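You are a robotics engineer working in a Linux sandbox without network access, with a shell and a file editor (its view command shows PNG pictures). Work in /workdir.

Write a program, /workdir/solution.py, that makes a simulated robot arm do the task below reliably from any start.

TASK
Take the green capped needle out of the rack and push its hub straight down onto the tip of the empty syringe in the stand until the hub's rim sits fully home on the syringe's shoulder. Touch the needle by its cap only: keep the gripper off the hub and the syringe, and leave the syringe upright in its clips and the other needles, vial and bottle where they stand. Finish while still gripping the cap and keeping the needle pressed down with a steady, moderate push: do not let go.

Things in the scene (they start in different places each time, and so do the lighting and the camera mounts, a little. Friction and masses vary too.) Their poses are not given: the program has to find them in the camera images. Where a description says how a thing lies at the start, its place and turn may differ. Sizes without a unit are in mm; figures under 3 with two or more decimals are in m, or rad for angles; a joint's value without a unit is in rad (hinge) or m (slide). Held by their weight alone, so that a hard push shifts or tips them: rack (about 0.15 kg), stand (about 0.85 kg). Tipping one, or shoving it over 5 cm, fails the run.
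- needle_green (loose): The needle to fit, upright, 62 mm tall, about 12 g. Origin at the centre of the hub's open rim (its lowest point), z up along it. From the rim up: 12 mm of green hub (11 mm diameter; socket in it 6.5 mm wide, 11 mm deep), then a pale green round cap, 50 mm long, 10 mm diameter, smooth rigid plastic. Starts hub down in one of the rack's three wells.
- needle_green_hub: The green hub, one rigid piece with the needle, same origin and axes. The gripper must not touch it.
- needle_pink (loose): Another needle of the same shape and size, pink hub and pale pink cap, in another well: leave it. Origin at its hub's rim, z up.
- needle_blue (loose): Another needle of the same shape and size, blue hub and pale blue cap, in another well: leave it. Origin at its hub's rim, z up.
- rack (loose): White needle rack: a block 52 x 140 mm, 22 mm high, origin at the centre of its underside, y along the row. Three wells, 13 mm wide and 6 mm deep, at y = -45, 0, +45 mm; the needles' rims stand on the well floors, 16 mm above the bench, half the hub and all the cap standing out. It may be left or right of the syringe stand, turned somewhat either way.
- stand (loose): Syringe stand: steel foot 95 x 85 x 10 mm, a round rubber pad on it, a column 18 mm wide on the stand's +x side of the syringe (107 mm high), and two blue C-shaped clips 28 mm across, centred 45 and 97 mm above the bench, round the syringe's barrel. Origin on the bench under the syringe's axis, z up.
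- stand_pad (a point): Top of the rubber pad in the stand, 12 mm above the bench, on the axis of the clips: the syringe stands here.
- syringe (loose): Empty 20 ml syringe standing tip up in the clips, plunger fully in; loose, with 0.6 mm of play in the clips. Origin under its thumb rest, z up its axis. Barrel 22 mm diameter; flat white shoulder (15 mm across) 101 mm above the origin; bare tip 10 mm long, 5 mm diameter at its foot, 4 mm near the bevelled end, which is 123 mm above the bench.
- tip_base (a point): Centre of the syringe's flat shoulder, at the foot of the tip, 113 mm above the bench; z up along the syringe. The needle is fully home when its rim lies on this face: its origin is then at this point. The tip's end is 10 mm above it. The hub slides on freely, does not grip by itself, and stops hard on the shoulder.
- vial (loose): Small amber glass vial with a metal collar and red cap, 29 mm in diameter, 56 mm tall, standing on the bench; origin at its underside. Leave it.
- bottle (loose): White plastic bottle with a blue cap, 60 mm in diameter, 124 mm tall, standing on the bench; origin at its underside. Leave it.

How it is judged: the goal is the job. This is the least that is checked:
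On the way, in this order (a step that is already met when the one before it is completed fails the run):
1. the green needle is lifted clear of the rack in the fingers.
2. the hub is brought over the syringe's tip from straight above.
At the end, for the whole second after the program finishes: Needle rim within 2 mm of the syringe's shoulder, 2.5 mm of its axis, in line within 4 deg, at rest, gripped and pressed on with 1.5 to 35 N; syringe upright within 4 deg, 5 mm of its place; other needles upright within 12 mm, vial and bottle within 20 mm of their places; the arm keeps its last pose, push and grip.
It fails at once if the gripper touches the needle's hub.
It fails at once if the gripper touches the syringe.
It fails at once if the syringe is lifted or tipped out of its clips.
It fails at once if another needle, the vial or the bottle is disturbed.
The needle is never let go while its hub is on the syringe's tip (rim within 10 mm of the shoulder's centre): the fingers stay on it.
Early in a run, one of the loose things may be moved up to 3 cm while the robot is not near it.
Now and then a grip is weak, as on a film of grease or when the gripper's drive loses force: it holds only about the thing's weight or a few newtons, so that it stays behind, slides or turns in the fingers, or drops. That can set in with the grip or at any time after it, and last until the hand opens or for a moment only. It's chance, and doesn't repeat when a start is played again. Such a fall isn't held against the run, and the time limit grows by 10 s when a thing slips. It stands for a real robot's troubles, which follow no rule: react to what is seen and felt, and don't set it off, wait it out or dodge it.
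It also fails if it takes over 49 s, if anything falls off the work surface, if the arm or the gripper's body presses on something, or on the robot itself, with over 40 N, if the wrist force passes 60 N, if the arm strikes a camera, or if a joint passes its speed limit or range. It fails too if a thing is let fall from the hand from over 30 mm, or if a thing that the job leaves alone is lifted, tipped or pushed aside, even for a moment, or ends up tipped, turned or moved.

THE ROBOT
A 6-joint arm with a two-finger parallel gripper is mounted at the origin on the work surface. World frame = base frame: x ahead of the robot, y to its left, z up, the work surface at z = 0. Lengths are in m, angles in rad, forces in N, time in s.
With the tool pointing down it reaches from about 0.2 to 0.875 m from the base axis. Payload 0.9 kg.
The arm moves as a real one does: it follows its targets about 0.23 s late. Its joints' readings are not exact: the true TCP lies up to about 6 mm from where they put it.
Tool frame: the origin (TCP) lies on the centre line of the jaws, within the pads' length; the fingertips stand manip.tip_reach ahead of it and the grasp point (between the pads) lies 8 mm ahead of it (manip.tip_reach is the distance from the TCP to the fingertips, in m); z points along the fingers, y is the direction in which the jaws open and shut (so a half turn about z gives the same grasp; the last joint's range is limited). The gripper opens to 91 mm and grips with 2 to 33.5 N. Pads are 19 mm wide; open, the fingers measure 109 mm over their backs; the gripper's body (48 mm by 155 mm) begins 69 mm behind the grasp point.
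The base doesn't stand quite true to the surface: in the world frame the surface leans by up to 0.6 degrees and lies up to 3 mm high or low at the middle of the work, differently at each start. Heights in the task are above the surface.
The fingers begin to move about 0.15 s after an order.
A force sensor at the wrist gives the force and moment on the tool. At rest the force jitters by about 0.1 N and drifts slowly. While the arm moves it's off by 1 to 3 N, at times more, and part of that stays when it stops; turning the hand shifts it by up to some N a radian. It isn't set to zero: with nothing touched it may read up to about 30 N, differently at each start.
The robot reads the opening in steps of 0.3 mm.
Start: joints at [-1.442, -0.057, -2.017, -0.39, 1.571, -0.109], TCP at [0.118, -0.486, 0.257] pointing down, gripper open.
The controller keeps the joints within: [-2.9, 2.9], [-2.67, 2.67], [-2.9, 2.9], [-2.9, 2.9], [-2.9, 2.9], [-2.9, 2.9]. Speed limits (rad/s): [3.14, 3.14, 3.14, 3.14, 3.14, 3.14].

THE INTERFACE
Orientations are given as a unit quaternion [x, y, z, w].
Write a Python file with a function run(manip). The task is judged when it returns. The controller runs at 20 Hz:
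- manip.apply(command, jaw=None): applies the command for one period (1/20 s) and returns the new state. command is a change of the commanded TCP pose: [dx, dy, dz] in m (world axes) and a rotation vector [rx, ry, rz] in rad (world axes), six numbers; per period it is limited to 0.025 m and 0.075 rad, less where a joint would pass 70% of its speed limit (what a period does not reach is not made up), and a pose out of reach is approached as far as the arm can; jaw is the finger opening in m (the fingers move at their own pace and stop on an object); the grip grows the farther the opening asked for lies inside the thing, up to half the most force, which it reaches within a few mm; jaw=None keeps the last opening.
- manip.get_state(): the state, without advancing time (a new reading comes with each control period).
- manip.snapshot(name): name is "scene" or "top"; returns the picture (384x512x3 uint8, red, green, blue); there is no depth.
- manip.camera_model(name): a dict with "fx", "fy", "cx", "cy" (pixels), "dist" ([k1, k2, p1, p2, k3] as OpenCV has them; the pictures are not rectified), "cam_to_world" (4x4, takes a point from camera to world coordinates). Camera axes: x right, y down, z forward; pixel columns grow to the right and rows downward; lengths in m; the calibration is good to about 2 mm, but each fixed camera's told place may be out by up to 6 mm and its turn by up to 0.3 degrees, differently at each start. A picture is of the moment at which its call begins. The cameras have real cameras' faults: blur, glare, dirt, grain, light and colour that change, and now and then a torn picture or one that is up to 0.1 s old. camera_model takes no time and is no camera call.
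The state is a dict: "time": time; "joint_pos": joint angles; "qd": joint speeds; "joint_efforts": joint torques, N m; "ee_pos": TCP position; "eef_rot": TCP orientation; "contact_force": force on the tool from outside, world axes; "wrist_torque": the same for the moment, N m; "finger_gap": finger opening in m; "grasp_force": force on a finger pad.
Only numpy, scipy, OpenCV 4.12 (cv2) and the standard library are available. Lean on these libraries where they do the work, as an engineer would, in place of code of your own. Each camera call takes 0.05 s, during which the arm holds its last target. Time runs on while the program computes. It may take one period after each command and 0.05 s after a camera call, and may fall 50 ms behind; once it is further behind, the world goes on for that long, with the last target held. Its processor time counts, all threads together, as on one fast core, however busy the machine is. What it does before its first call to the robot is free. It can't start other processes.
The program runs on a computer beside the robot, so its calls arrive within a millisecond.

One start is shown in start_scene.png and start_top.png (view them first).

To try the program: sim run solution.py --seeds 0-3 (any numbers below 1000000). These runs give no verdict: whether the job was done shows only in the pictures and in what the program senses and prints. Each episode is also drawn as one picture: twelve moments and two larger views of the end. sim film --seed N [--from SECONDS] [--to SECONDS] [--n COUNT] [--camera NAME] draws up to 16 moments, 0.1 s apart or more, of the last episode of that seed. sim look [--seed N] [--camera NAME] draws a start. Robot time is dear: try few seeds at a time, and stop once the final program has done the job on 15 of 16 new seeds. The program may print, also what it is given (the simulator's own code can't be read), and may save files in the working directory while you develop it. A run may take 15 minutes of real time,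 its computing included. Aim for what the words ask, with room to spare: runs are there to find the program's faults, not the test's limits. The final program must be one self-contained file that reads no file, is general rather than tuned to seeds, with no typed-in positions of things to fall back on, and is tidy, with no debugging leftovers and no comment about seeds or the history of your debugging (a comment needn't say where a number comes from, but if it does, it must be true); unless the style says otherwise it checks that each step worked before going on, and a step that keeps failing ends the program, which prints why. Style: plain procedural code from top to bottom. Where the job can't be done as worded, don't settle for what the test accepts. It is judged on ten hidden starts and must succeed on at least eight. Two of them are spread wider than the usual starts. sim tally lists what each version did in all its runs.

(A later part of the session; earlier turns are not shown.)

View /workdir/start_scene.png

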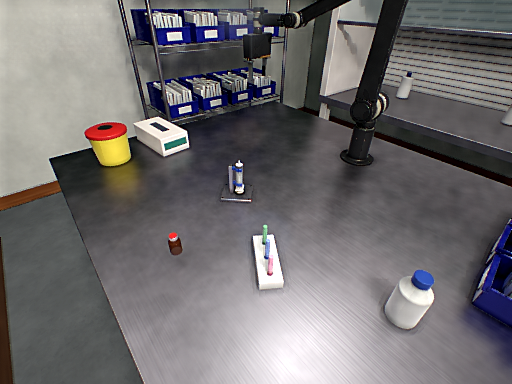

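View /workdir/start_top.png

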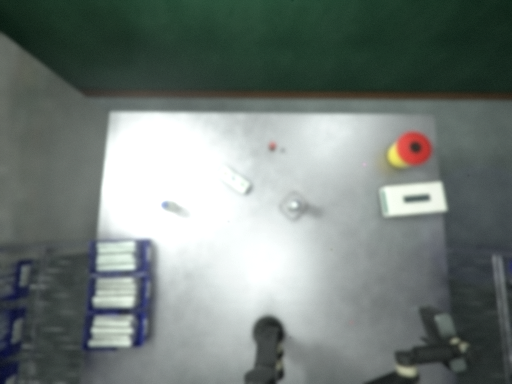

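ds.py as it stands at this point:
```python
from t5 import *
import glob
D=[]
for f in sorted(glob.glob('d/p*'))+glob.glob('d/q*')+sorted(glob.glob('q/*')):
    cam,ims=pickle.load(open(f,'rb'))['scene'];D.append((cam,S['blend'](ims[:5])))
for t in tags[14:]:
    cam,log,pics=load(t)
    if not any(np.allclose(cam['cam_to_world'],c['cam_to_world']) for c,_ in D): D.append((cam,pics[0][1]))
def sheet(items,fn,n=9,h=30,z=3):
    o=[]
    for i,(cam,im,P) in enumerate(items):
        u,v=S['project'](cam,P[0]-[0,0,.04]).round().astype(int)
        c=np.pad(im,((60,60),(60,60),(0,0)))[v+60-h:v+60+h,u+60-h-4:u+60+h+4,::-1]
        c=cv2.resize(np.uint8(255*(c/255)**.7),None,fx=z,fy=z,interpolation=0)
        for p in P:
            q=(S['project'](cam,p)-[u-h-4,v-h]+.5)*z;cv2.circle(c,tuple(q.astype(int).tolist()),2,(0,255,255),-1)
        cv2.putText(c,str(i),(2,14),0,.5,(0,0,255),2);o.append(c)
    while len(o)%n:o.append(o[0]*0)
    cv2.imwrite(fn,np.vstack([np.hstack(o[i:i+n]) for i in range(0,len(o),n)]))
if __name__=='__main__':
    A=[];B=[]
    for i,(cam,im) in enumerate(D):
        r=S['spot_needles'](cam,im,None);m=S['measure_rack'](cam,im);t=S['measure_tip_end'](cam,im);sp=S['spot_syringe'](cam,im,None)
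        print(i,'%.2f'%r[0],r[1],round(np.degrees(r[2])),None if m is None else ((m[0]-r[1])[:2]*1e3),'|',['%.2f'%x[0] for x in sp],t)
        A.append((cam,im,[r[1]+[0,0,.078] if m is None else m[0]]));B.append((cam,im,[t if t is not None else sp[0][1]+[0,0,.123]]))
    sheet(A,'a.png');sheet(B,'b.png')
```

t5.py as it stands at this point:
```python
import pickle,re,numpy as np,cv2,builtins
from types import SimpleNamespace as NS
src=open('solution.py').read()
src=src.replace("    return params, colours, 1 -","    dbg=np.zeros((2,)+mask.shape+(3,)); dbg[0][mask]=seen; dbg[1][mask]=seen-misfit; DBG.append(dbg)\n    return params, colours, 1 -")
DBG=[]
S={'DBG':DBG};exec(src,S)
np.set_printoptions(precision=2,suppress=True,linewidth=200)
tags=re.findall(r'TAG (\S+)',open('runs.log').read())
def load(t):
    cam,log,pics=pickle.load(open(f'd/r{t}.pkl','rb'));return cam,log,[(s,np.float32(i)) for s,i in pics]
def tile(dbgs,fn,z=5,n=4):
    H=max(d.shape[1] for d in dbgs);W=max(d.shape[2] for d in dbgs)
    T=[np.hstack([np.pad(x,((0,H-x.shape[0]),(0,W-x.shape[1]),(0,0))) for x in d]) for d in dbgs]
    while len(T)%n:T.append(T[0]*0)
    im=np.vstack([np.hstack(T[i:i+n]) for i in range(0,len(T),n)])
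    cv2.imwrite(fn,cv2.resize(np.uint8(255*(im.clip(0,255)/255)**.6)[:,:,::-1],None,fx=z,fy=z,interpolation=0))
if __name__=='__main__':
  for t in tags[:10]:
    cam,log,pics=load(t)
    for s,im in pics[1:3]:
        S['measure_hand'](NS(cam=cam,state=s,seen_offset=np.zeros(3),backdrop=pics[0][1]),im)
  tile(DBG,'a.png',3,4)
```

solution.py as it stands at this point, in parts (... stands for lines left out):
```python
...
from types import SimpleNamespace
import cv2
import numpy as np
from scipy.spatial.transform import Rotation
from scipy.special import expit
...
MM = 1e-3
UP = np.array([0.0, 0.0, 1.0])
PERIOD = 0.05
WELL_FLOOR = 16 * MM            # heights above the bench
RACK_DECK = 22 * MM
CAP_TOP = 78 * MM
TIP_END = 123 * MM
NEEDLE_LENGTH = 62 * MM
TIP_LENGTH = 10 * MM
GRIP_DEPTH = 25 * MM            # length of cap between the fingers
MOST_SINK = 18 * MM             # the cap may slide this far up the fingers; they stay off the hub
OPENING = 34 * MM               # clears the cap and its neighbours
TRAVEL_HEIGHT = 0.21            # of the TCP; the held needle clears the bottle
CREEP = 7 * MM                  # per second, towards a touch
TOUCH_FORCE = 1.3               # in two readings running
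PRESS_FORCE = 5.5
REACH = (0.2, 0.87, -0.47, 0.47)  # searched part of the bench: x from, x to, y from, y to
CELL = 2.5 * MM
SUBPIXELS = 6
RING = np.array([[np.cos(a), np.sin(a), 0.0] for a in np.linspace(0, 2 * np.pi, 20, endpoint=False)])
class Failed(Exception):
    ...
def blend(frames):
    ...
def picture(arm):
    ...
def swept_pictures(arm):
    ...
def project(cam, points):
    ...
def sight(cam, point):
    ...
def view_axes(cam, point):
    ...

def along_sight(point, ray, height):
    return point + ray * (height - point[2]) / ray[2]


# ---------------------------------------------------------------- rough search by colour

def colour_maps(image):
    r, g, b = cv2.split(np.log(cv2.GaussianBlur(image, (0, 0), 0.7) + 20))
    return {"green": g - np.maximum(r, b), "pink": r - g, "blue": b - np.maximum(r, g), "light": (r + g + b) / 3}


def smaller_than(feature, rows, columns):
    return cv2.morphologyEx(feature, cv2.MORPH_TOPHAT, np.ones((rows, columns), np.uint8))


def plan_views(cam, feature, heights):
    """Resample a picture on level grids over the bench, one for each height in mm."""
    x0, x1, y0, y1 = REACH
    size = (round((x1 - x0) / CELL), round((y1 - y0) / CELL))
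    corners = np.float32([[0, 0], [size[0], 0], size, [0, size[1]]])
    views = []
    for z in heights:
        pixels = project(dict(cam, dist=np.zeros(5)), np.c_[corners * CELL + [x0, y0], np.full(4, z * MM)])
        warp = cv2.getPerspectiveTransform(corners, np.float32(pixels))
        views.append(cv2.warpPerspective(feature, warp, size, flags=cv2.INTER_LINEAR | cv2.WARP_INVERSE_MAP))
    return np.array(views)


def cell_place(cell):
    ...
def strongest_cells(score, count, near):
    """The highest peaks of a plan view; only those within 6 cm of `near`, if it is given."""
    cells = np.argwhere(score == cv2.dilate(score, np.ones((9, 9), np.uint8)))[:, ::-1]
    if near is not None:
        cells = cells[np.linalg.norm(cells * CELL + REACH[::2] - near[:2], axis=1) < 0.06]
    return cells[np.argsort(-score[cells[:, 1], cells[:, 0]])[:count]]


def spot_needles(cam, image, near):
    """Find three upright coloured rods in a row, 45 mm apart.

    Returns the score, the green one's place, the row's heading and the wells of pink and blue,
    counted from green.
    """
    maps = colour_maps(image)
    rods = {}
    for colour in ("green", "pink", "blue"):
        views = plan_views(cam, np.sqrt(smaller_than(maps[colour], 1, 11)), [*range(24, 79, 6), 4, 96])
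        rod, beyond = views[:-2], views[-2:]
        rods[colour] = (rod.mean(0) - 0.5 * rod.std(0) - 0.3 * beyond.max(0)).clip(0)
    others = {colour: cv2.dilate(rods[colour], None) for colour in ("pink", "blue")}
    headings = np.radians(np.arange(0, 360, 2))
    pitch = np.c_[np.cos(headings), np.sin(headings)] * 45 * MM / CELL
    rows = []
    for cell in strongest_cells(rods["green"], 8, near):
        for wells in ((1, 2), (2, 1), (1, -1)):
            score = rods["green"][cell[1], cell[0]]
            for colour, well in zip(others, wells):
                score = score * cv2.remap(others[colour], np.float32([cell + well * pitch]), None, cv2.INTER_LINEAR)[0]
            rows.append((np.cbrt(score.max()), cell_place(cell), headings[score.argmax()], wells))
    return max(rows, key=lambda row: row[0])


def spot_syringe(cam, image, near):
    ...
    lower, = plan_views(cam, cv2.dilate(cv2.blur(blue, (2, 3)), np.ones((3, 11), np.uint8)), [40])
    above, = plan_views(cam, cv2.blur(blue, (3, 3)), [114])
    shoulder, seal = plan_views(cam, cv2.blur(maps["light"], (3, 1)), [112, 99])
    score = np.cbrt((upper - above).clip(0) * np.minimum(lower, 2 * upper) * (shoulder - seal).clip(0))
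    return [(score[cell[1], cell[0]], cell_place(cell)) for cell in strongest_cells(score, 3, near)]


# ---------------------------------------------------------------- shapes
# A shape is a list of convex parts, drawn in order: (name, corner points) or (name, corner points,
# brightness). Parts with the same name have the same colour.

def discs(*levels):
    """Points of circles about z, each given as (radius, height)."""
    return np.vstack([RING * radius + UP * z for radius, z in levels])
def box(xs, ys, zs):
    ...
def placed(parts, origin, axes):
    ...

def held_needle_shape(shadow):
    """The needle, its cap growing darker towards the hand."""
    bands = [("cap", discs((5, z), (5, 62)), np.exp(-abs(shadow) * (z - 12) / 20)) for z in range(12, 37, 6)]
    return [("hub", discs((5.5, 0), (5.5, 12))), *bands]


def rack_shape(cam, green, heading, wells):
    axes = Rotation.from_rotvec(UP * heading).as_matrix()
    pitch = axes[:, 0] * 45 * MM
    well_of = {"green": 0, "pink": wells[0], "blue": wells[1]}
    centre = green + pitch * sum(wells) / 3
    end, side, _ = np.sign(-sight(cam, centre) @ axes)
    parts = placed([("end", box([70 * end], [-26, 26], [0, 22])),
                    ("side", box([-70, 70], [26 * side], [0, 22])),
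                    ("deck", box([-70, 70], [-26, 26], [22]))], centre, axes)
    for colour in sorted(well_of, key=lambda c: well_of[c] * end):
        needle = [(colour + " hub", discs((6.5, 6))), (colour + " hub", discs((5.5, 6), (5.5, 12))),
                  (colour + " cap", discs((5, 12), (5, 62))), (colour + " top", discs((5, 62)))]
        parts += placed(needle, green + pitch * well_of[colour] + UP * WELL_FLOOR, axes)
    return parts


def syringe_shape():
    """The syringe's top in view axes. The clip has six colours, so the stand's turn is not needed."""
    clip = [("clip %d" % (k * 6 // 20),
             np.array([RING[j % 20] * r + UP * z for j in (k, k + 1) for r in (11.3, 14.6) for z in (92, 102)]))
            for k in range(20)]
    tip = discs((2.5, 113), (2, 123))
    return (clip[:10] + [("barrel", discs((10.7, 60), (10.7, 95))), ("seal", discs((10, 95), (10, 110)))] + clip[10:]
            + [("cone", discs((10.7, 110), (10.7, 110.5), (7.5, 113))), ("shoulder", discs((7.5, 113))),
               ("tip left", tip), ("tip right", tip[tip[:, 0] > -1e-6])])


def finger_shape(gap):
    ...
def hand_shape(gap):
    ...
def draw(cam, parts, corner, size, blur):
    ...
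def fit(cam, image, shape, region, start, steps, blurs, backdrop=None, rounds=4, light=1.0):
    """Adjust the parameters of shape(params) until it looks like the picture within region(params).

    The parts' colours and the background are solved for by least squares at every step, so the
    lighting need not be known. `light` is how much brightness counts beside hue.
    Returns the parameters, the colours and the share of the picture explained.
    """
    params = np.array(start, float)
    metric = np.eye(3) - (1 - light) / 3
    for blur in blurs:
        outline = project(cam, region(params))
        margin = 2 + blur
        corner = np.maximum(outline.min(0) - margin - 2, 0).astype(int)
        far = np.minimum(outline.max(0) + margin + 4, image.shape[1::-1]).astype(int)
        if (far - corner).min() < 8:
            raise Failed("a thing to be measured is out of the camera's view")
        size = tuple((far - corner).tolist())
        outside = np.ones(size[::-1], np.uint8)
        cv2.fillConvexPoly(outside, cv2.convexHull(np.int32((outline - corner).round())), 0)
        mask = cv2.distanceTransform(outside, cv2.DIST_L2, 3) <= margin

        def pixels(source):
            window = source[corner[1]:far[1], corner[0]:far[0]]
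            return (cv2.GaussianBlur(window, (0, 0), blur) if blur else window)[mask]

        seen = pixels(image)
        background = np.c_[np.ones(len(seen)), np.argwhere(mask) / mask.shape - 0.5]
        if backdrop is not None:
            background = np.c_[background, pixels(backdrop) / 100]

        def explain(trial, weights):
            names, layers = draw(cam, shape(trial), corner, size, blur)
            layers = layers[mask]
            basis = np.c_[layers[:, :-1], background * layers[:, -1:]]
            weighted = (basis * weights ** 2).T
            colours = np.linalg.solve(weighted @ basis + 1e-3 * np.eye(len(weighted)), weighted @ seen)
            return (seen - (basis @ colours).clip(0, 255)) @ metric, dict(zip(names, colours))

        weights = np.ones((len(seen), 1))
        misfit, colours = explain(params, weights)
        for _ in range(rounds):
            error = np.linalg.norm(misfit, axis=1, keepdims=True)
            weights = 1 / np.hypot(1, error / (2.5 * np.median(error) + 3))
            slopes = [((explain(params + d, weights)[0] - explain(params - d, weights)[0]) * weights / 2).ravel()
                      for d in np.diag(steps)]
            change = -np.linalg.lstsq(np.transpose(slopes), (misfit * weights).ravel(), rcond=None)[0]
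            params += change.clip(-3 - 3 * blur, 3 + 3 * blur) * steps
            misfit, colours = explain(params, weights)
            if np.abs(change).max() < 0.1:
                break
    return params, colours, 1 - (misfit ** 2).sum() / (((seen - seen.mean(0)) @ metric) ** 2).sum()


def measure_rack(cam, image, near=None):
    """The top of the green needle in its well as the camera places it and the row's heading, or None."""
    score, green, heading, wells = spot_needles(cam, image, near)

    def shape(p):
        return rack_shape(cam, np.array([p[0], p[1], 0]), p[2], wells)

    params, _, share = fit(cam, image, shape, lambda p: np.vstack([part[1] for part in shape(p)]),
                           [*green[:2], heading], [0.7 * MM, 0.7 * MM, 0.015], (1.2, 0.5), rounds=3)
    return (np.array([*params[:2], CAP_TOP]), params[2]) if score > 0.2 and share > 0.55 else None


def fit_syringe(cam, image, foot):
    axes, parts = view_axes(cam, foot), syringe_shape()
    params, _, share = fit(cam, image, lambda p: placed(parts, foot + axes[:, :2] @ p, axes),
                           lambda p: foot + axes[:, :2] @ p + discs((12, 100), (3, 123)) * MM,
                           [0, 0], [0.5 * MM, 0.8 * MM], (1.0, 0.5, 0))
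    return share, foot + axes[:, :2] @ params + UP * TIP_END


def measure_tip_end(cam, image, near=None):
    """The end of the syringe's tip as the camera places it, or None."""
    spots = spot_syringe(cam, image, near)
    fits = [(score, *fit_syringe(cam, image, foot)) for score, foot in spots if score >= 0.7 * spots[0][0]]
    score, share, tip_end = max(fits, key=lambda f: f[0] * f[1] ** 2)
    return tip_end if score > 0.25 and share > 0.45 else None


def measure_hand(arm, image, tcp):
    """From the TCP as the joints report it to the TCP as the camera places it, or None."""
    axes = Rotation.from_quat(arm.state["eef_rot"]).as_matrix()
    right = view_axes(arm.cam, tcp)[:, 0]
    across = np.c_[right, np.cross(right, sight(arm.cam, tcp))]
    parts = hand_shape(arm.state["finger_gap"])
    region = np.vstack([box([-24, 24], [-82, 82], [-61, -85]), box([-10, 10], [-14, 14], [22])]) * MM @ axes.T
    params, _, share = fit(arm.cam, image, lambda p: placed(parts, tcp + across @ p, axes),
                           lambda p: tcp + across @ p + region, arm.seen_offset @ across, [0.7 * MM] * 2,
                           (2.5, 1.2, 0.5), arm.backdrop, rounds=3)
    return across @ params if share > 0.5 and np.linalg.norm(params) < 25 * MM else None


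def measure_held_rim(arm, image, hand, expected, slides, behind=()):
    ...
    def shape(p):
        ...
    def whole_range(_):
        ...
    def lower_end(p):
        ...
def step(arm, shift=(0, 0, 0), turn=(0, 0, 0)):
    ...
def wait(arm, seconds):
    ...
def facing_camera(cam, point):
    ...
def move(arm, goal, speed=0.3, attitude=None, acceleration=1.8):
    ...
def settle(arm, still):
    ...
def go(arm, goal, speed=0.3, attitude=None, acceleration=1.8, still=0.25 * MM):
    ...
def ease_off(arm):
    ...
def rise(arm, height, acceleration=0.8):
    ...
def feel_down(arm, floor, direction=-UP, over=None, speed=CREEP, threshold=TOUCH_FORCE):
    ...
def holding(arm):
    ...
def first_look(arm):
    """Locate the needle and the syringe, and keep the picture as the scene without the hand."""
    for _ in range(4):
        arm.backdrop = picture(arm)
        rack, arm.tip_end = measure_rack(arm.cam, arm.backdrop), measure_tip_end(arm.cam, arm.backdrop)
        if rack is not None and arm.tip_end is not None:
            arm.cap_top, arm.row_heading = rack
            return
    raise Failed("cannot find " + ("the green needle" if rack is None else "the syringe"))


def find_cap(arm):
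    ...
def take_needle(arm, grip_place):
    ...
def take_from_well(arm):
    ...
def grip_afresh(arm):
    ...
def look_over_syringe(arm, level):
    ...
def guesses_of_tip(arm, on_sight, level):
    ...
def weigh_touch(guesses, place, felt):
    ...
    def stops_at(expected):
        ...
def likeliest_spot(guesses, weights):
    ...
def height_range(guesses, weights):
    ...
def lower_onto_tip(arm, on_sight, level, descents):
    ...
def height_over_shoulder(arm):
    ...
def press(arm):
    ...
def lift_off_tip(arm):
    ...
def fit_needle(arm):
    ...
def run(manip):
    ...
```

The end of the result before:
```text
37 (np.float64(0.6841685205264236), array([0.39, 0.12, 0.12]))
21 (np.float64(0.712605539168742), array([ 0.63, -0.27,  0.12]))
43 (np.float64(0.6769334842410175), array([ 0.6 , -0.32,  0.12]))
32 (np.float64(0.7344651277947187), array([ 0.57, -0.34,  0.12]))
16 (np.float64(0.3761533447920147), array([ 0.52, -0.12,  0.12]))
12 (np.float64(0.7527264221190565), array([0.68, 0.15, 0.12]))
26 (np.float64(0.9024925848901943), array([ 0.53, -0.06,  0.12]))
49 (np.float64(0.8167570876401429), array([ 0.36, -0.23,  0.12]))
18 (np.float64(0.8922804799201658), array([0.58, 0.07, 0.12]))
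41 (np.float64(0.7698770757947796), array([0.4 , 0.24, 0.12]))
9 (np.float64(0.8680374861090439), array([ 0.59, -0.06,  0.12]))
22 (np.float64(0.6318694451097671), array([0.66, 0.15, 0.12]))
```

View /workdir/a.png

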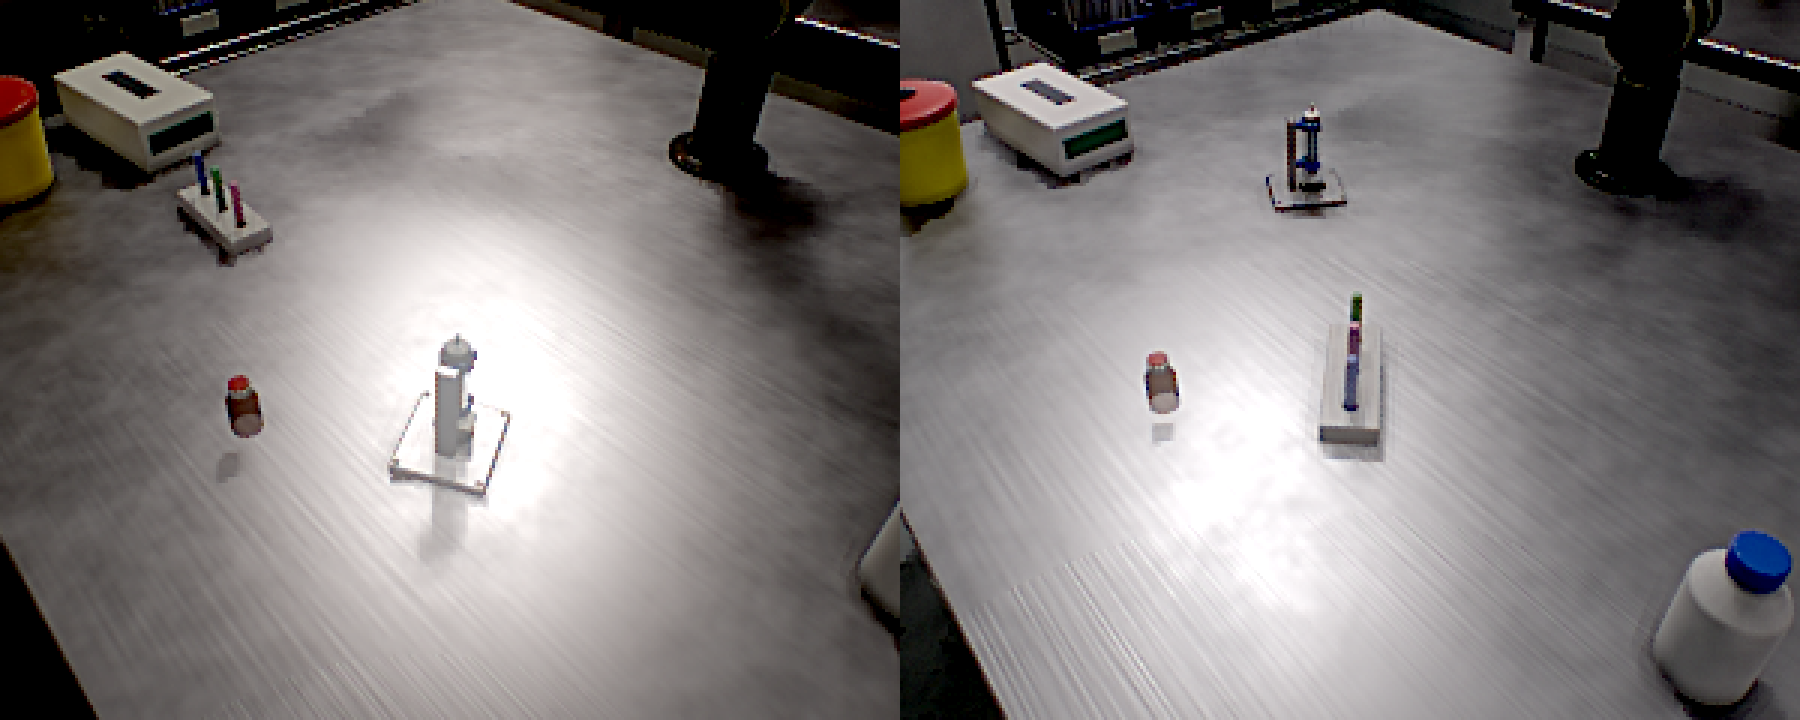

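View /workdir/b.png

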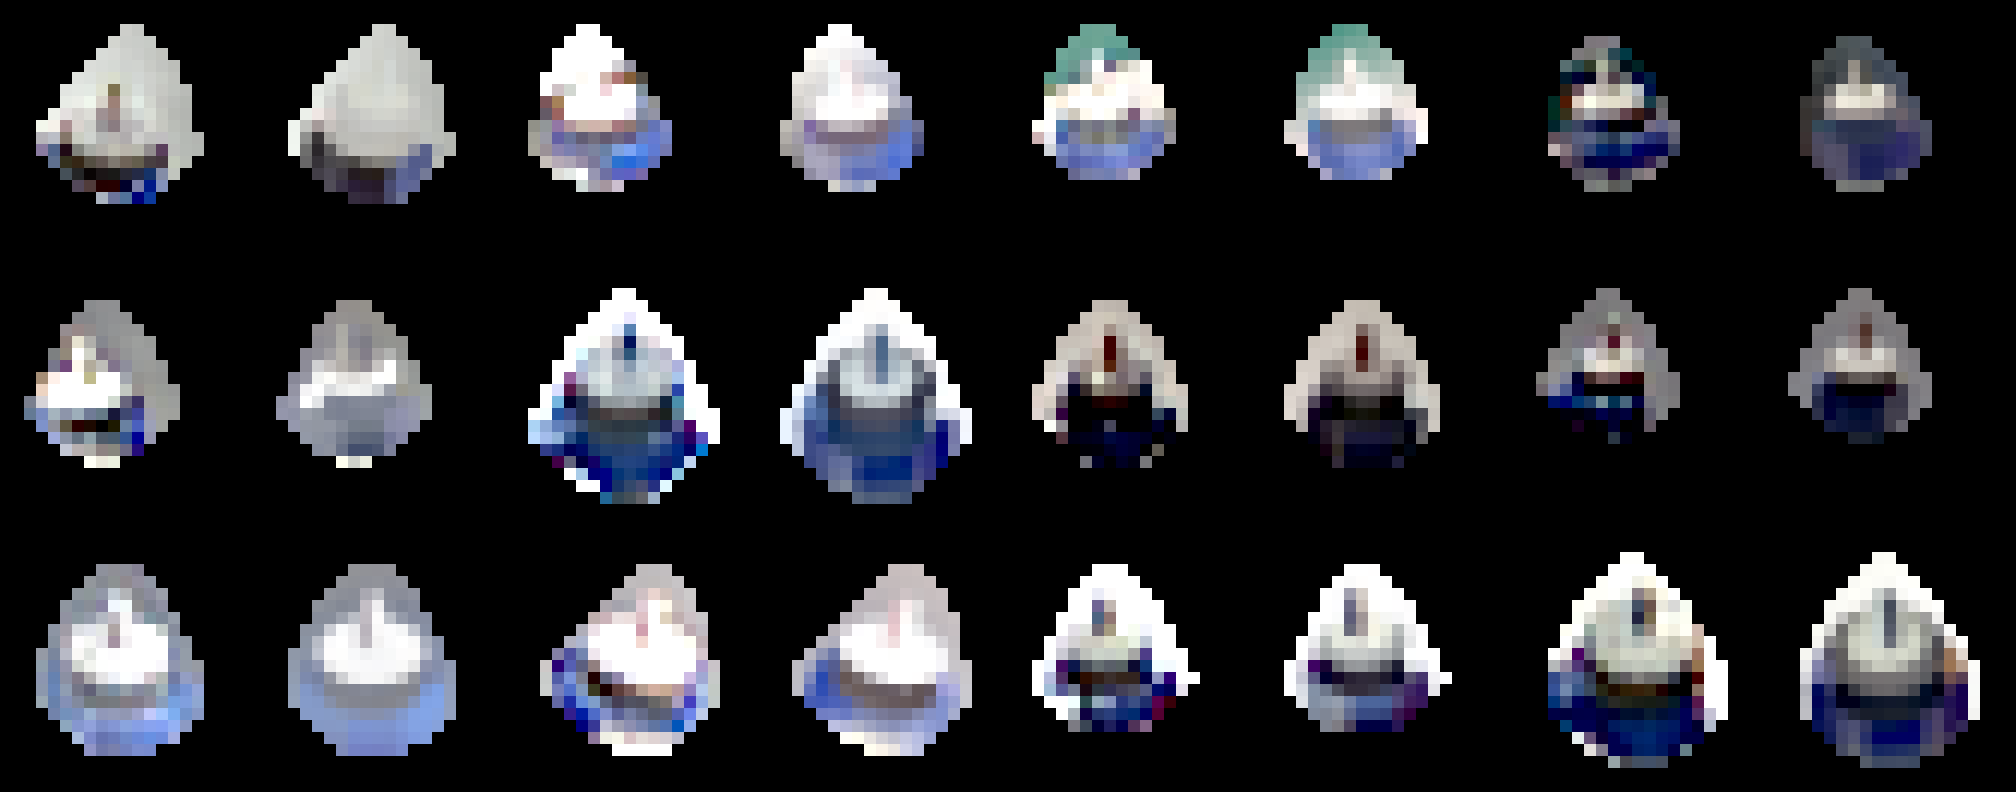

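```bash
cd /workdir; python3 - <<'E'
s=open('solution.py').read()
def sub(a,b):
    global s
    assert s.count(a)==1,a
    s=s.replace(a,b)
def between(a,b,new):
    global s
    i=s.index(a);j=s.index(b,i) if b else len(s)
    s=s[:i]+new+s[j:]
between("def colour_maps","def plan_views",'''def colour_maps(image):
    """How much greener, pinker, bluer and lighter each pixel is than its surroundings."""
    logs = np.log(cv2.GaussianBlur(image, (0, 0), 0.8) + 20)
    around = np.log(cv2.medianBlur(np.uint8(image), 25).astype(np.float32) + 20)
    r, g, b = cv2.split(logs - around)
    return {"green": g - np.maximum(r, b), "pink": r - g, "blue": b - np.maximum(r, g), "light": (r + g + b) / 3}


''')
between("def spot_needles","# ---------------------------------------------------------------- shapes",'''def spot_racks(cam, maps, near):
    """Look for a green, a pink and a blue rod in a row, 45 mm apart.

    The caps' upper ends count most, as the needles can hide each other's lower parts.
    Returns the best few as (score, [x, y, heading]) of the rack.
    """
    rods = {}
    for colour in ("green", "pink", "blue"):
        views = plan_views(cam, np.sqrt(maps[colour].clip(0)), [28, 38, 48, 58, 64, 70, 76, 92])
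        rods[colour] = (0.3 * views[:3].mean(0) + 0.7 * views[3:7].min(0) - 0.5 * views[7]).clip(0) + 0.02
    others = {colour: cv2.dilate(rods[colour], None) for colour in ("pink", "blue")}
    headings = np.radians(np.arange(0, 360, 2))
    pitch = np.c_[np.cos(headings), np.sin(headings)] * 45 * MM / CELL
    racks = []
    for cell in strongest_cells(rods["green"], 12, near):
        for wells in ((1, 2), (2, 1), (1, -1)):
            score = rods["green"][cell[1], cell[0]]
            for colour, well in zip(others, wells):
                score = score * cv2.remap(others[colour], np.float32([cell + well * pitch]), None, cv2.INTER_LINEAR)[0]
            best = score.argmax()
            centre = cell_place(cell + pitch[best] * sum(wells) / 3)
            racks.append((np.cbrt(score[best]), [*centre[:2], headings[best]]))
    return sorted(racks, key=lambda rack: -rack[0])[:4]


def spot_stands(cam, maps, near):
    """Look for something tall and narrow, best with two blue clips: the best few as (score, place)."""
    blue = cv2.blur(maps["blue"].clip(0), (5, 3))
    upper, above = plan_views(cam, blue, [90, 116])
    lower, = plan_views(cam, cv2.dilate(blue, np.ones((3, 9), np.uint8)), [40])
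    clips = np.sqrt((upper - above).clip(0) * np.minimum(lower, 2 * upper))
    busy = cv2.blur(np.abs(cv2.Sobel(maps["light"], cv2.CV_32F, 1, 0, ksize=1)), (9, 3))
    views = plan_views(cam, np.sqrt(busy), [15, 35, 55, 75, 95, 108, 140])
    tall = (views[:-1].min(0) - 0.7 * views[-1]).clip(0)
    score = clips + tall
    return [(score[cell[1], cell[0]], cell_place(cell)) for cell in strongest_cells(score, 4, near)]


''')
between("def rack_shape","def syringe_shape",'''def rack_wells(pose):
    x, y, heading = pose
    return np.array([x, y, 0]) + np.outer([-1, 0, 1], [np.cos(heading), np.sin(heading), 0]) * 45 * MM


def rack_shape(cam, pose):
    axes, wells = Rotation.from_rotvec(UP * pose[2]).as_matrix(), rack_wells(pose)
    end, side, _ = np.sign(-sight(cam, wells[1]) @ axes)
    parts = placed([("end", box([70 * end], [-26, 26], [0, 22])),
                    ("side", box([-70, 70], [26 * side], [0, 22])),
                    ("deck", box([-70, 70], [-26, 26], [22]))], wells[1], axes)
    for k in sorted(range(3), key=lambda k: k * end):
        needle = [("hub %d" % k, discs((6.5, 6))), ("hub %d" % k, discs((5.5, 6), (5.5, 12))),
                  ("cap %d" % k, discs((5, 12), (5, 62))), ("top %d" % k, discs((5, 62)))]
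        parts += placed(needle, wells[k] + UP * WELL_FLOOR, axes)
    return parts


T = dict(c0=20, c1=31, pad=19, fl=15, fz=22, sz=100)
def stand_shape(cam, pose):
    """The syringe in its clips and the column, roughly."""
    foot, axes = np.array([*pose[:2], 0]), Rotation.from_rotvec(UP * pose[2]).as_matrix()
    column = [("column", box([T['c0'], T['c1']], [-9, 9], [10, 107])), ("column top", box([T['c0'], T['c1']], [-9, 9], [107]))]
    syringe = [("pad", discs((T['pad'], 10), (T['pad'], 12))), ("flange", discs((T['fl'], 14), (T['fl'], T['fz']))),
               ("barrel", discs((11, T['fz']), (11, 40))), ("clip", discs((14, 40), (14, 50))),
               ("barrel", discs((11, 50), (11, 92))), ("clip", discs((14, 92), (14, 102))),
               ("seal", discs((10, 102), (10, 110))), ("shoulder", discs((10.7, 110), (7.5, 113))),
               ("tip", discs((2.5, 113), (2, 123)))]
    return placed(syringe + column if sight(cam, foot) @ axes[:, 0] < 0 else column + syringe, foot, axes)


''')
sub("    return params, colours, 1 - (misfit ** 2).sum() / (((seen - seen.mean(0)) @ metric) ** 2).sum()",
"""    plain = (seen - background @ np.linalg.lstsq(background, seen, rcond=None)[0]) @ metric
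    return params, colours, 1 - (misfit ** 2).sum() / (plain ** 2).sum()""")
sub("the share of the picture explained.","the share explained of what the background leaves.")
sub("""            slopes = [((explain(params + d, weights)[0] - explain(params - d, weights)[0]) * weights / 2).ravel()
                      for d in np.diag(steps)]""","""            slopes = [((explain(params + d, weights)[0] - explain(params - d, weights)[0]) * weights / 2).ravel()
                      for d in np.diag(steps)]""")
between("def measure_rack","def measure_hand",'''def fit_whole(cam, image, shape, start, steps, blurs, rounds):
    """Fit shape(cam, pose) over all of its outline."""
    return fit(cam, image, lambda pose: shape(cam, pose),
               lambda pose: np.vstack([part[1] for part in shape(cam, pose)]), start, steps, blurs, rounds=rounds)


def measure_rack(cam, image, maps, near=None):
    """The top of the green needle in its well as the camera places it and the row's heading, or None."""
    racks = spot_racks(cam, maps, near)
    steps = [1 * MM, 1 * MM, 0.02]
    fits = [fit_whole(cam, image, rack_shape, start, steps, (2.0,), 3)[0] for score, start in racks if score > 0.6 * racks[0][0]]
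    fits = [fit_whole(cam, image, rack_shape, pose, steps, (0.5,), 0) for pose in fits]
    pose, colours, share = fit_whole(cam, image, rack_shape, max(fits, key=lambda f: f[2])[0], steps, (1.0, 0.5), 3)
    greenness = np.log(np.array([colours["cap %d" % k] for k in range(3)]).clip(0) + 20) @ [-0.5, 1, -0.5]
    lead = np.diff(np.sort(greenness))[-1]
    print("DBG", np.array([r[0] for r in racks]), np.array([f[2] for f in fits]), "%.2f lead %.2f" % (share, lead), end="")
    return rack_wells(pose)[greenness.argmax()] + UP * CAP_TOP, pose[2]


def measure_tip_end(cam, image, maps, near=None):
    """The end of the syringe's tip as the camera places it, or None."""
    spots = spot_stands(cam, maps, near)
    steps = [1 * MM, 1 * MM, 0.1]
    fits = []
    for score, foot in spots:
        if score > 0.6 * spots[0][0]:
            turned = [fit_whole(cam, image, stand_shape, [*foot[:2], turn], steps, (1.5,), 0) for turn in np.arange(8) * np.pi / 4]
            fits.append(fit_whole(cam, image, stand_shape, max(turned, key=lambda f: f[2])[0], steps, (1.8, 0.7), 3))
    pose, _, whole = max(fits, key=lambda f: f[2])
    foot = np.array([*pose[:2], 0])
    axes, parts = view_axes(cam, foot), syringe_shape()
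    params, _, share = fit(cam, image, lambda p: placed(parts, foot + axes[:, :2] @ p, axes),
                           lambda p: foot + axes[:, :2] @ p + discs((12, 100), (3, 123)) * MM,
                           [0, 0], [0.5 * MM, 0.8 * MM], (0.8, 0.4, 0))
    print(" | DBG", np.array([r[0] for r in spots]), np.array([f[2] for f in fits]), round(np.degrees(pose[2])), params / MM, "%.2f" % share, end="")
    POSE.append(pose)
    return foot + axes[:, :2] @ params + UP * TIP_END

POSE=[]
''')
open('solution.py','w').write(s)
t=open('t5.py').read().replace('src.replace("    return params, colours, 1 -","','src.replace("    plain = (seen","').replace('\\n    return params, colours, 1 -")','\\n    plain = (seen")')
open('t5.py','w').write(t)
E
cat > t16.py <<'E'
from ds import *
import time,v11
A=[];B=[]
try: OLD=pickle.load(open('old.pkl','rb'))
except: OLD=[(v11.measure_rack(c,i),v11.measure_tip_end(c,i)) for c,i in D];pickle.dump(OLD,open('old.pkl','wb'))
for i,(cam,im) in enumerate(D):
    t0=time.process_time();print(i,end=' ');maps=S['colour_maps'](im)
    m=S['measure_rack'](cam,im,maps);t=S['measure_tip_end'](cam,im,maps)
    o=OLD[i];print(' d',None if o[0] is None or m is None else (np.linalg.norm(m[0]-o[0][0])*1e3).round(1),None if t is None else (np.linalg.norm(t-o[1])*1e3).round(1),'t%.1f'%(time.process_time()-t0))
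    A.append((cam,im,[m[0]]));B.append((cam,im,[t]))
sheet(A,'a.png');sheet(B,'b.png');pickle.dump(S.get('POSE'),open('pose.pkl','wb'))
E
export OMP_NUM_THREADS=1 OPENBLAS_NUM_THREADS=1; python3 t16.py
```

```text
0 DBG [0.56 0.47 0.32 0.31] [0.89 0.3 ] 0.90 lead 0.38 | DBG [1.2  0.63 0.34 0.33] [0.48] 76 [-0.76  0.01] 0.85 d 0.4 0.0 t0.6
1 DBG [0.58 0.29 0.24 0.21] [0.92] 0.92 lead 0.35 | DBG [0.77 0.57 0.46 0.38] [0.66 0.3 ] 271 [-0.96  0.43] 0.89 d 0.0 0.1 t0.7
2 DBG [0.65 0.23 0.22 0.2 ] [0.73] 0.81 lead 0.39 | DBG [0.98 0.71 0.47 0.46] [0.4  0.49] -4 [-0.3  -0.36] 0.19 d 0.3 599.6 t0.7
3 DBG [0.48 0.29 0.2  0.19] [0.81 0.29] 0.88 lead 0.29 | DBG [0.75 0.46 0.4  0.39] [0.72 0.35] 5 [-0.38  0.84] 0.84 d 0.2 0.0 t0.7
4 DBG [0.46 0.25 0.24 0.24] [0.88] 0.92 lead 0.33 | DBG [0.99 0.52 0.37 0.36] [0.5] 5 [-0.06 -0.3 ] 0.80 d 0.3 0.0 t0.4
5 DBG [0.48 0.31 0.28 0.23] [0.83 0.4 ] 0.85 lead 0.32 | DBG [0.91 0.53 0.35 0.31] [0.2] 237 [ 1.86 -1.35] 0.24 d 0.1 14.0 t0.6
6 DBG [0.26 0.24 0.22 0.22] [0.93 0.19 0.1  0.19] 0.95 lead 0.17 | DBG [0.89 0.47 0.3  0.3 ] [0.81] -19 [ 0.27 -0.99] 0.85 d 0.1 0.0 t0.7
7 DBG [0.54 0.27 0.26 0.22] [0.83] 0.87 lead 0.29 | DBG [0.7  0.49 0.43 0.34] [0.79 0.27 0.09] 250 [-0.53  0.99] 0.88 d 0.1 0.0 t0.7
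8 DBG [0.47 0.31 0.18 0.18] [0.84 0.49] 0.88 lead 0.23 | DBG [0.82 0.39 0.33 0.32] [0.71] 316 [-0.22  1.38] 0.89 d 0.0 0.1 t0.7
9 DBG [0.64 0.29 0.26 0.22] [0.71] 0.81 lead 0.45 | DBG [0.91 0.62 0.38 0.32] [0.81 0.37] 24 [2.32 2.5 ] 0.74 d 0.0 0.7 t0.7
10 DBG [0.57 0.4  0.3  0.24] [0.88 0.2 ] 0.91 lead 0.39 | DBG [0.69 0.46 0.44 0.35] [ 0.69  0.16 -0.05] 204 [ 0.17 -0.16] 0.95 d 0.0 0.0 t0.9
11 DBG [0.54 0.31 0.23 0.21] [0.87] 0.90 lead 0.34 | DBG [0.65 0.52 0.28 0.23] [0.46 0.26] 217 [-0.05  1.35] 0.84 d 0.4 0.1 t0.6
12 DBG [0.18 0.18 0.18 0.17] [0.51 0.32 0.35 0.24] 0.50 lead 0.17 | DBG [1.04 0.57 0.5  0.49] [0.65] 315 [-0.78 -0.57] 0.63 d None 0.1 t0.7
13 DBG [0.49 0.23 0.2  0.15] [0.51] 0.51 lead 0.29 | DBG [0.71 0.39 0.39 0.3 ] [0.66] 8 [0.16 1.71] 0.82 d 4.3 0.0 t0.5
14 DBG [0.53 0.27 0.23 0.23] [0.78] 0.86 lead 0.41 | DBG [0.96 0.79 0.38 0.34] [0.85 0.47] 314 [-0.45  0.32] 0.94 d 0.0 0.0 t0.6
15 DBG [0.55 0.28 0.28 0.21] [0.83] 0.83 lead 0.38 | DBG [1.   0.67 0.42 0.33] [0.84 0.45] 317 [ 0.29 -0.35] 0.93 d 0.2 0.1 t0.6
16 DBG [0.56 0.24 0.24 0.17] [0.61] 0.61 lead 0.36 | DBG [0.5  0.5  0.34 0.34] [0.24 0.26 0.57 0.47] 233 [0.24 0.42] 0.78 d 4.6 0.0 t0.9
17 DBG [0.6  0.26 0.26 0.24] [0.81] 0.87 lead 0.39 | DBG [0.86 0.58 0.33 0.29] [0.67 0.08] 325 [-1.96  4.65] 0.64 d 0.2 0.1 t0.7
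18 DBG [0.37 0.27 0.22 0.21] [0.91 0.31] 0.94 lead 0.30 | DBG [0.51 0.47 0.4  0.39] [0.28 0.58 0.55 0.46] 233 [-0.52 -0.08] 0.89 d 0.2 0.1 t0.7
19 DBG [0.6  0.26 0.21 0.21] [0.66] 0.69 lead 0.40 | DBG [1.14 0.5  0.25 0.25] [0.77] 14 [0.52 0.78] 0.89 d 2.2 0.1 t0.7
20 DBG [0.64 0.31 0.26 0.25] [0.93] 0.94 lead 0.43 | DBG [0.88 0.46 0.35 0.35] [0.81] 9 [-1.64 -1.9 ] 0.73 d 0.1 0.2 t0.4
21 DBG [0.27 0.23 0.21 0.18] [0.93 0.08 0.03 0.43] 0.95 lead 0.18 | DBG [0.53 0.45 0.34 0.31] [ 0.5  -0.02  0.4 ] 281 [-0.67  2.32] 0.50 d 0.1 14.6 t0.9
22 DBG [0.55 0.35 0.22 0.2 ] [0.66 0.38] 0.86 lead 0.42 | DBG [1.15 0.76 0.38 0.38] [0.57 0.5 ] 105 [1.32 1.01] 0.47 d 0.1 2.4 t0.5
23 DBG [0.42 0.22 0.21 0.19] [0.64] 0.86 lead 0.31 | DBG [0.87 0.27 0.23 0.2 ] [0.76] 19 [-0.12  0.9 ] 0.77 d 0.2 0.1 t0.6
24 DBG [0.59 0.4  0.2  0.19] [0.79 0.17] 0.84 lead 0.36 | DBG [0.94 0.41 0.28 0.27] [0.72] 316 [0.41 0.16] 0.87 d 0.1 0.1 t0.6
25 DBG [0.51 0.31 0.28 0.26] [0.82 0.68] 0.83 lead 0.33 | DBG [0.75 0.44 0.42 0.37] [0.82] 230 [0.26 0.35] 0.92 d 0.2 0.0 t0.7
26 DBG [0.55 0.3  0.22 0.22] [0.8] 0.81 lead 0.31 | DBG [0.92 0.76 0.56 0.52] [0.75 0.66 0.57] 19 [1.37 4.49] 0.83 d 0.0 1.1 t1.0
27 DBG [0.58 0.35 0.24 0.22] [0.86 0.25] 0.86 lead 0.40 | DBG [0.97 0.72 0.54 0.3 ] [0.69 0.55] 30 [-0.39  0.41] 0.89 d 0.1 0.2 t0.7
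28 DBG [0.55 0.27 0.24 0.22] [0.65] 0.82 lead 0.30 | DBG [0.41 0.39 0.38 0.3 ] [ 0.82 -0.    0.69  0.35] 32 [ 0.2 -0.5] 0.67 d 0.9 525.0 t0.7
29 DBG [0.52 0.29 0.25 0.22] [0.9] 0.91 lead 0.36 | DBG [0.96 0.53 0.38 0.31] [0.54] 56 [-0.49  0.35] 0.91 d 0.2 0.1 t0.5
30 DBG [0.42 0.34 0.23 0.19] [0.81 0.03] 0.90 lead 0.29 | DBG [0.72 0.49 0.25 0.24] [0.77 0.02] 5 [-0.56 -1.8 ] 0.87 d 0.0 0.1 t0.8
31 DBG [0.62 0.33 0.19 0.18] [0.81] 0.85 lead 0.35 | DBG [0.81 0.46 0.38 0.36] [0.59] 104 [ 0.27 -1.2 ] 0.90 d 0.1 0.0 t0.5
32 DBG [0.51 0.22 0.21 0.2 ] [0.9] 0.91 lead 0.36 | DBG [0.63 0.62 0.35 0.31] [0.51 0.28] 305 [-1.16 -0.59] 0.74 d 0.0 0.4 t0.6
33 DBG [0.57 0.31 0.26 0.2 ] [0.92] 0.92 lead 0.40 | DBG [0.91 0.45 0.44 0.36] [0.8] 244 [-0.42  0.7 ] 0.92 d 0.1 0.0 t0.5
34 DBG [0.36 0.28 0.24 0.23] [0.95 0.31 0.35 0.2 ] 0.95 lead 0.31 | DBG [0.85 0.48 0.32 0.29] [0.63] 268 [-0.12 -0.97] 0.88 d 0.4 0.0 t0.7
35 DBG [0.28 0.17 0.17 0.15] [ 0.67 -0.01  0.41] 0.82 lead 0.19 | DBG [0.82 0.81 0.51 0.36] [0.35 0.55 0.27] 315 [-0.93 -1.4 ] 0.58 d 7.3 0.1 t0.6
36 DBG [0.58 0.25 0.19 0.18] [0.87] 0.89 lead 0.42 | DBG [1.11 0.77 0.35 0.3 ] [0.64 0.34] 164 [-1.49  1.53] 0.88 d 0.2 0.1 t0.6
37 DBG [0.52 0.26 0.21 0.21] [0.81] 0.88 lead 0.37 | DBG [0.44 0.4  0.21 0.2 ] [0.87 0.34] 33 [0.17 0.36] 0.74 d 0.3 13.6 t0.6
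38 DBG [0.56 0.38 0.25 0.2 ] [0.87 0.34] 0.91 lead 0.33 | DBG [0.87 0.59 0.4  0.37] [0.62 0.54] 15 [0.35 0.11] 0.86 d 0.1 0.0 t0.7
39 DBG [0.51 0.31 0.29 0.28] [0.8] 0.81 lead 0.37 | DBG [1.04 0.45 0.39 0.34] [0.6] -19 [ 0.1  -0.68] 0.91 d 0.2 0.0 t0.5
40 DBG [0.37 0.21 0.2  0.2 ] [0.82] 0.91 lead 0.27 | DBG [0.74 0.31 0.25 0.23] [0.8] 231 [-0.43  0.14] 0.92 d 0.1 0.0 t0.5
41 DBG [0.47 0.23 0.23 0.22] [0.85] 0.89 lead 0.32 | DBG [0.68 0.47 0.28 0.25] [0.63 0.31] 35 [1.68 1.11] 0.74 d 0.2 0.8 t0.6
42 DBG [0.34 0.28 0.25 0.23] [0.93 0.57 0.31 0.14] 0.94 lead 0.37 | DBG [0.99 0.39 0.34 0.34] [0.55] 27 [ 0.8 -0.7] 0.84 d 22.8 0.0 t0.6
43 DBG [0.35 0.17 0.17 0.16] [0.84] 0.87 lead 0.18 | DBG [0.52 0.28 0.21 0.2 ] [0.66] 206 [-0.19  0.14] 0.66 d 0.3 0.1 t0.6
44 DBG [0.54 0.22 0.21 0.2 ] [0.74] 0.83 lead 0.32 | DBG [0.83 0.51 0.36 0.25] [0.67 0.3 ] 224 [-1.13 -0.64] 0.87 d 0.6 0.0 t0.7
45 DBG [0.53 0.23 0.19 0.19] [0.77] 0.82 lead 0.31 | DBG [1.2  0.81 0.34 0.32] [0.65 0.32] 328 [0.38 0.89] 0.87 d 0.6 0.0 t0.7
46 DBG [0.52 0.26 0.24 0.24] [0.84] 0.90 lead 0.31 | DBG [1.01 0.42 0.24 0.23] [0.48] 105 [-0.86  0.  ] 0.85 d 0.0 0.0 t0.6
47 DBG [0.49 0.3  0.23 0.22] [0.83 0.31] 0.90 lead 0.34 | DBG [0.78 0.56 0.26 0.25] [0.72 0.46] 21 [-0.58  0.15] 0.80 d 0.3 0.0 t0.7
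48 DBG [0.61 0.21 0.2  0.2 ] [0.85] 0.86 lead 0.43 | DBG [0.95 0.53 0.36 0.31] [0.75] 304 [ 0.06 -2.6 ] 0.81 d 0.0 0.0 t0.6
49 DBG [0.46 0.19 0.19 0.19] [0.76] 0.84 lead 0.28 | DBG [0.71 0.54 0.52 0.51] [0.74 0.64 0.42 0.23] 315 [-0.58  5.27] 0.72 d None 5.2 t0.8
```

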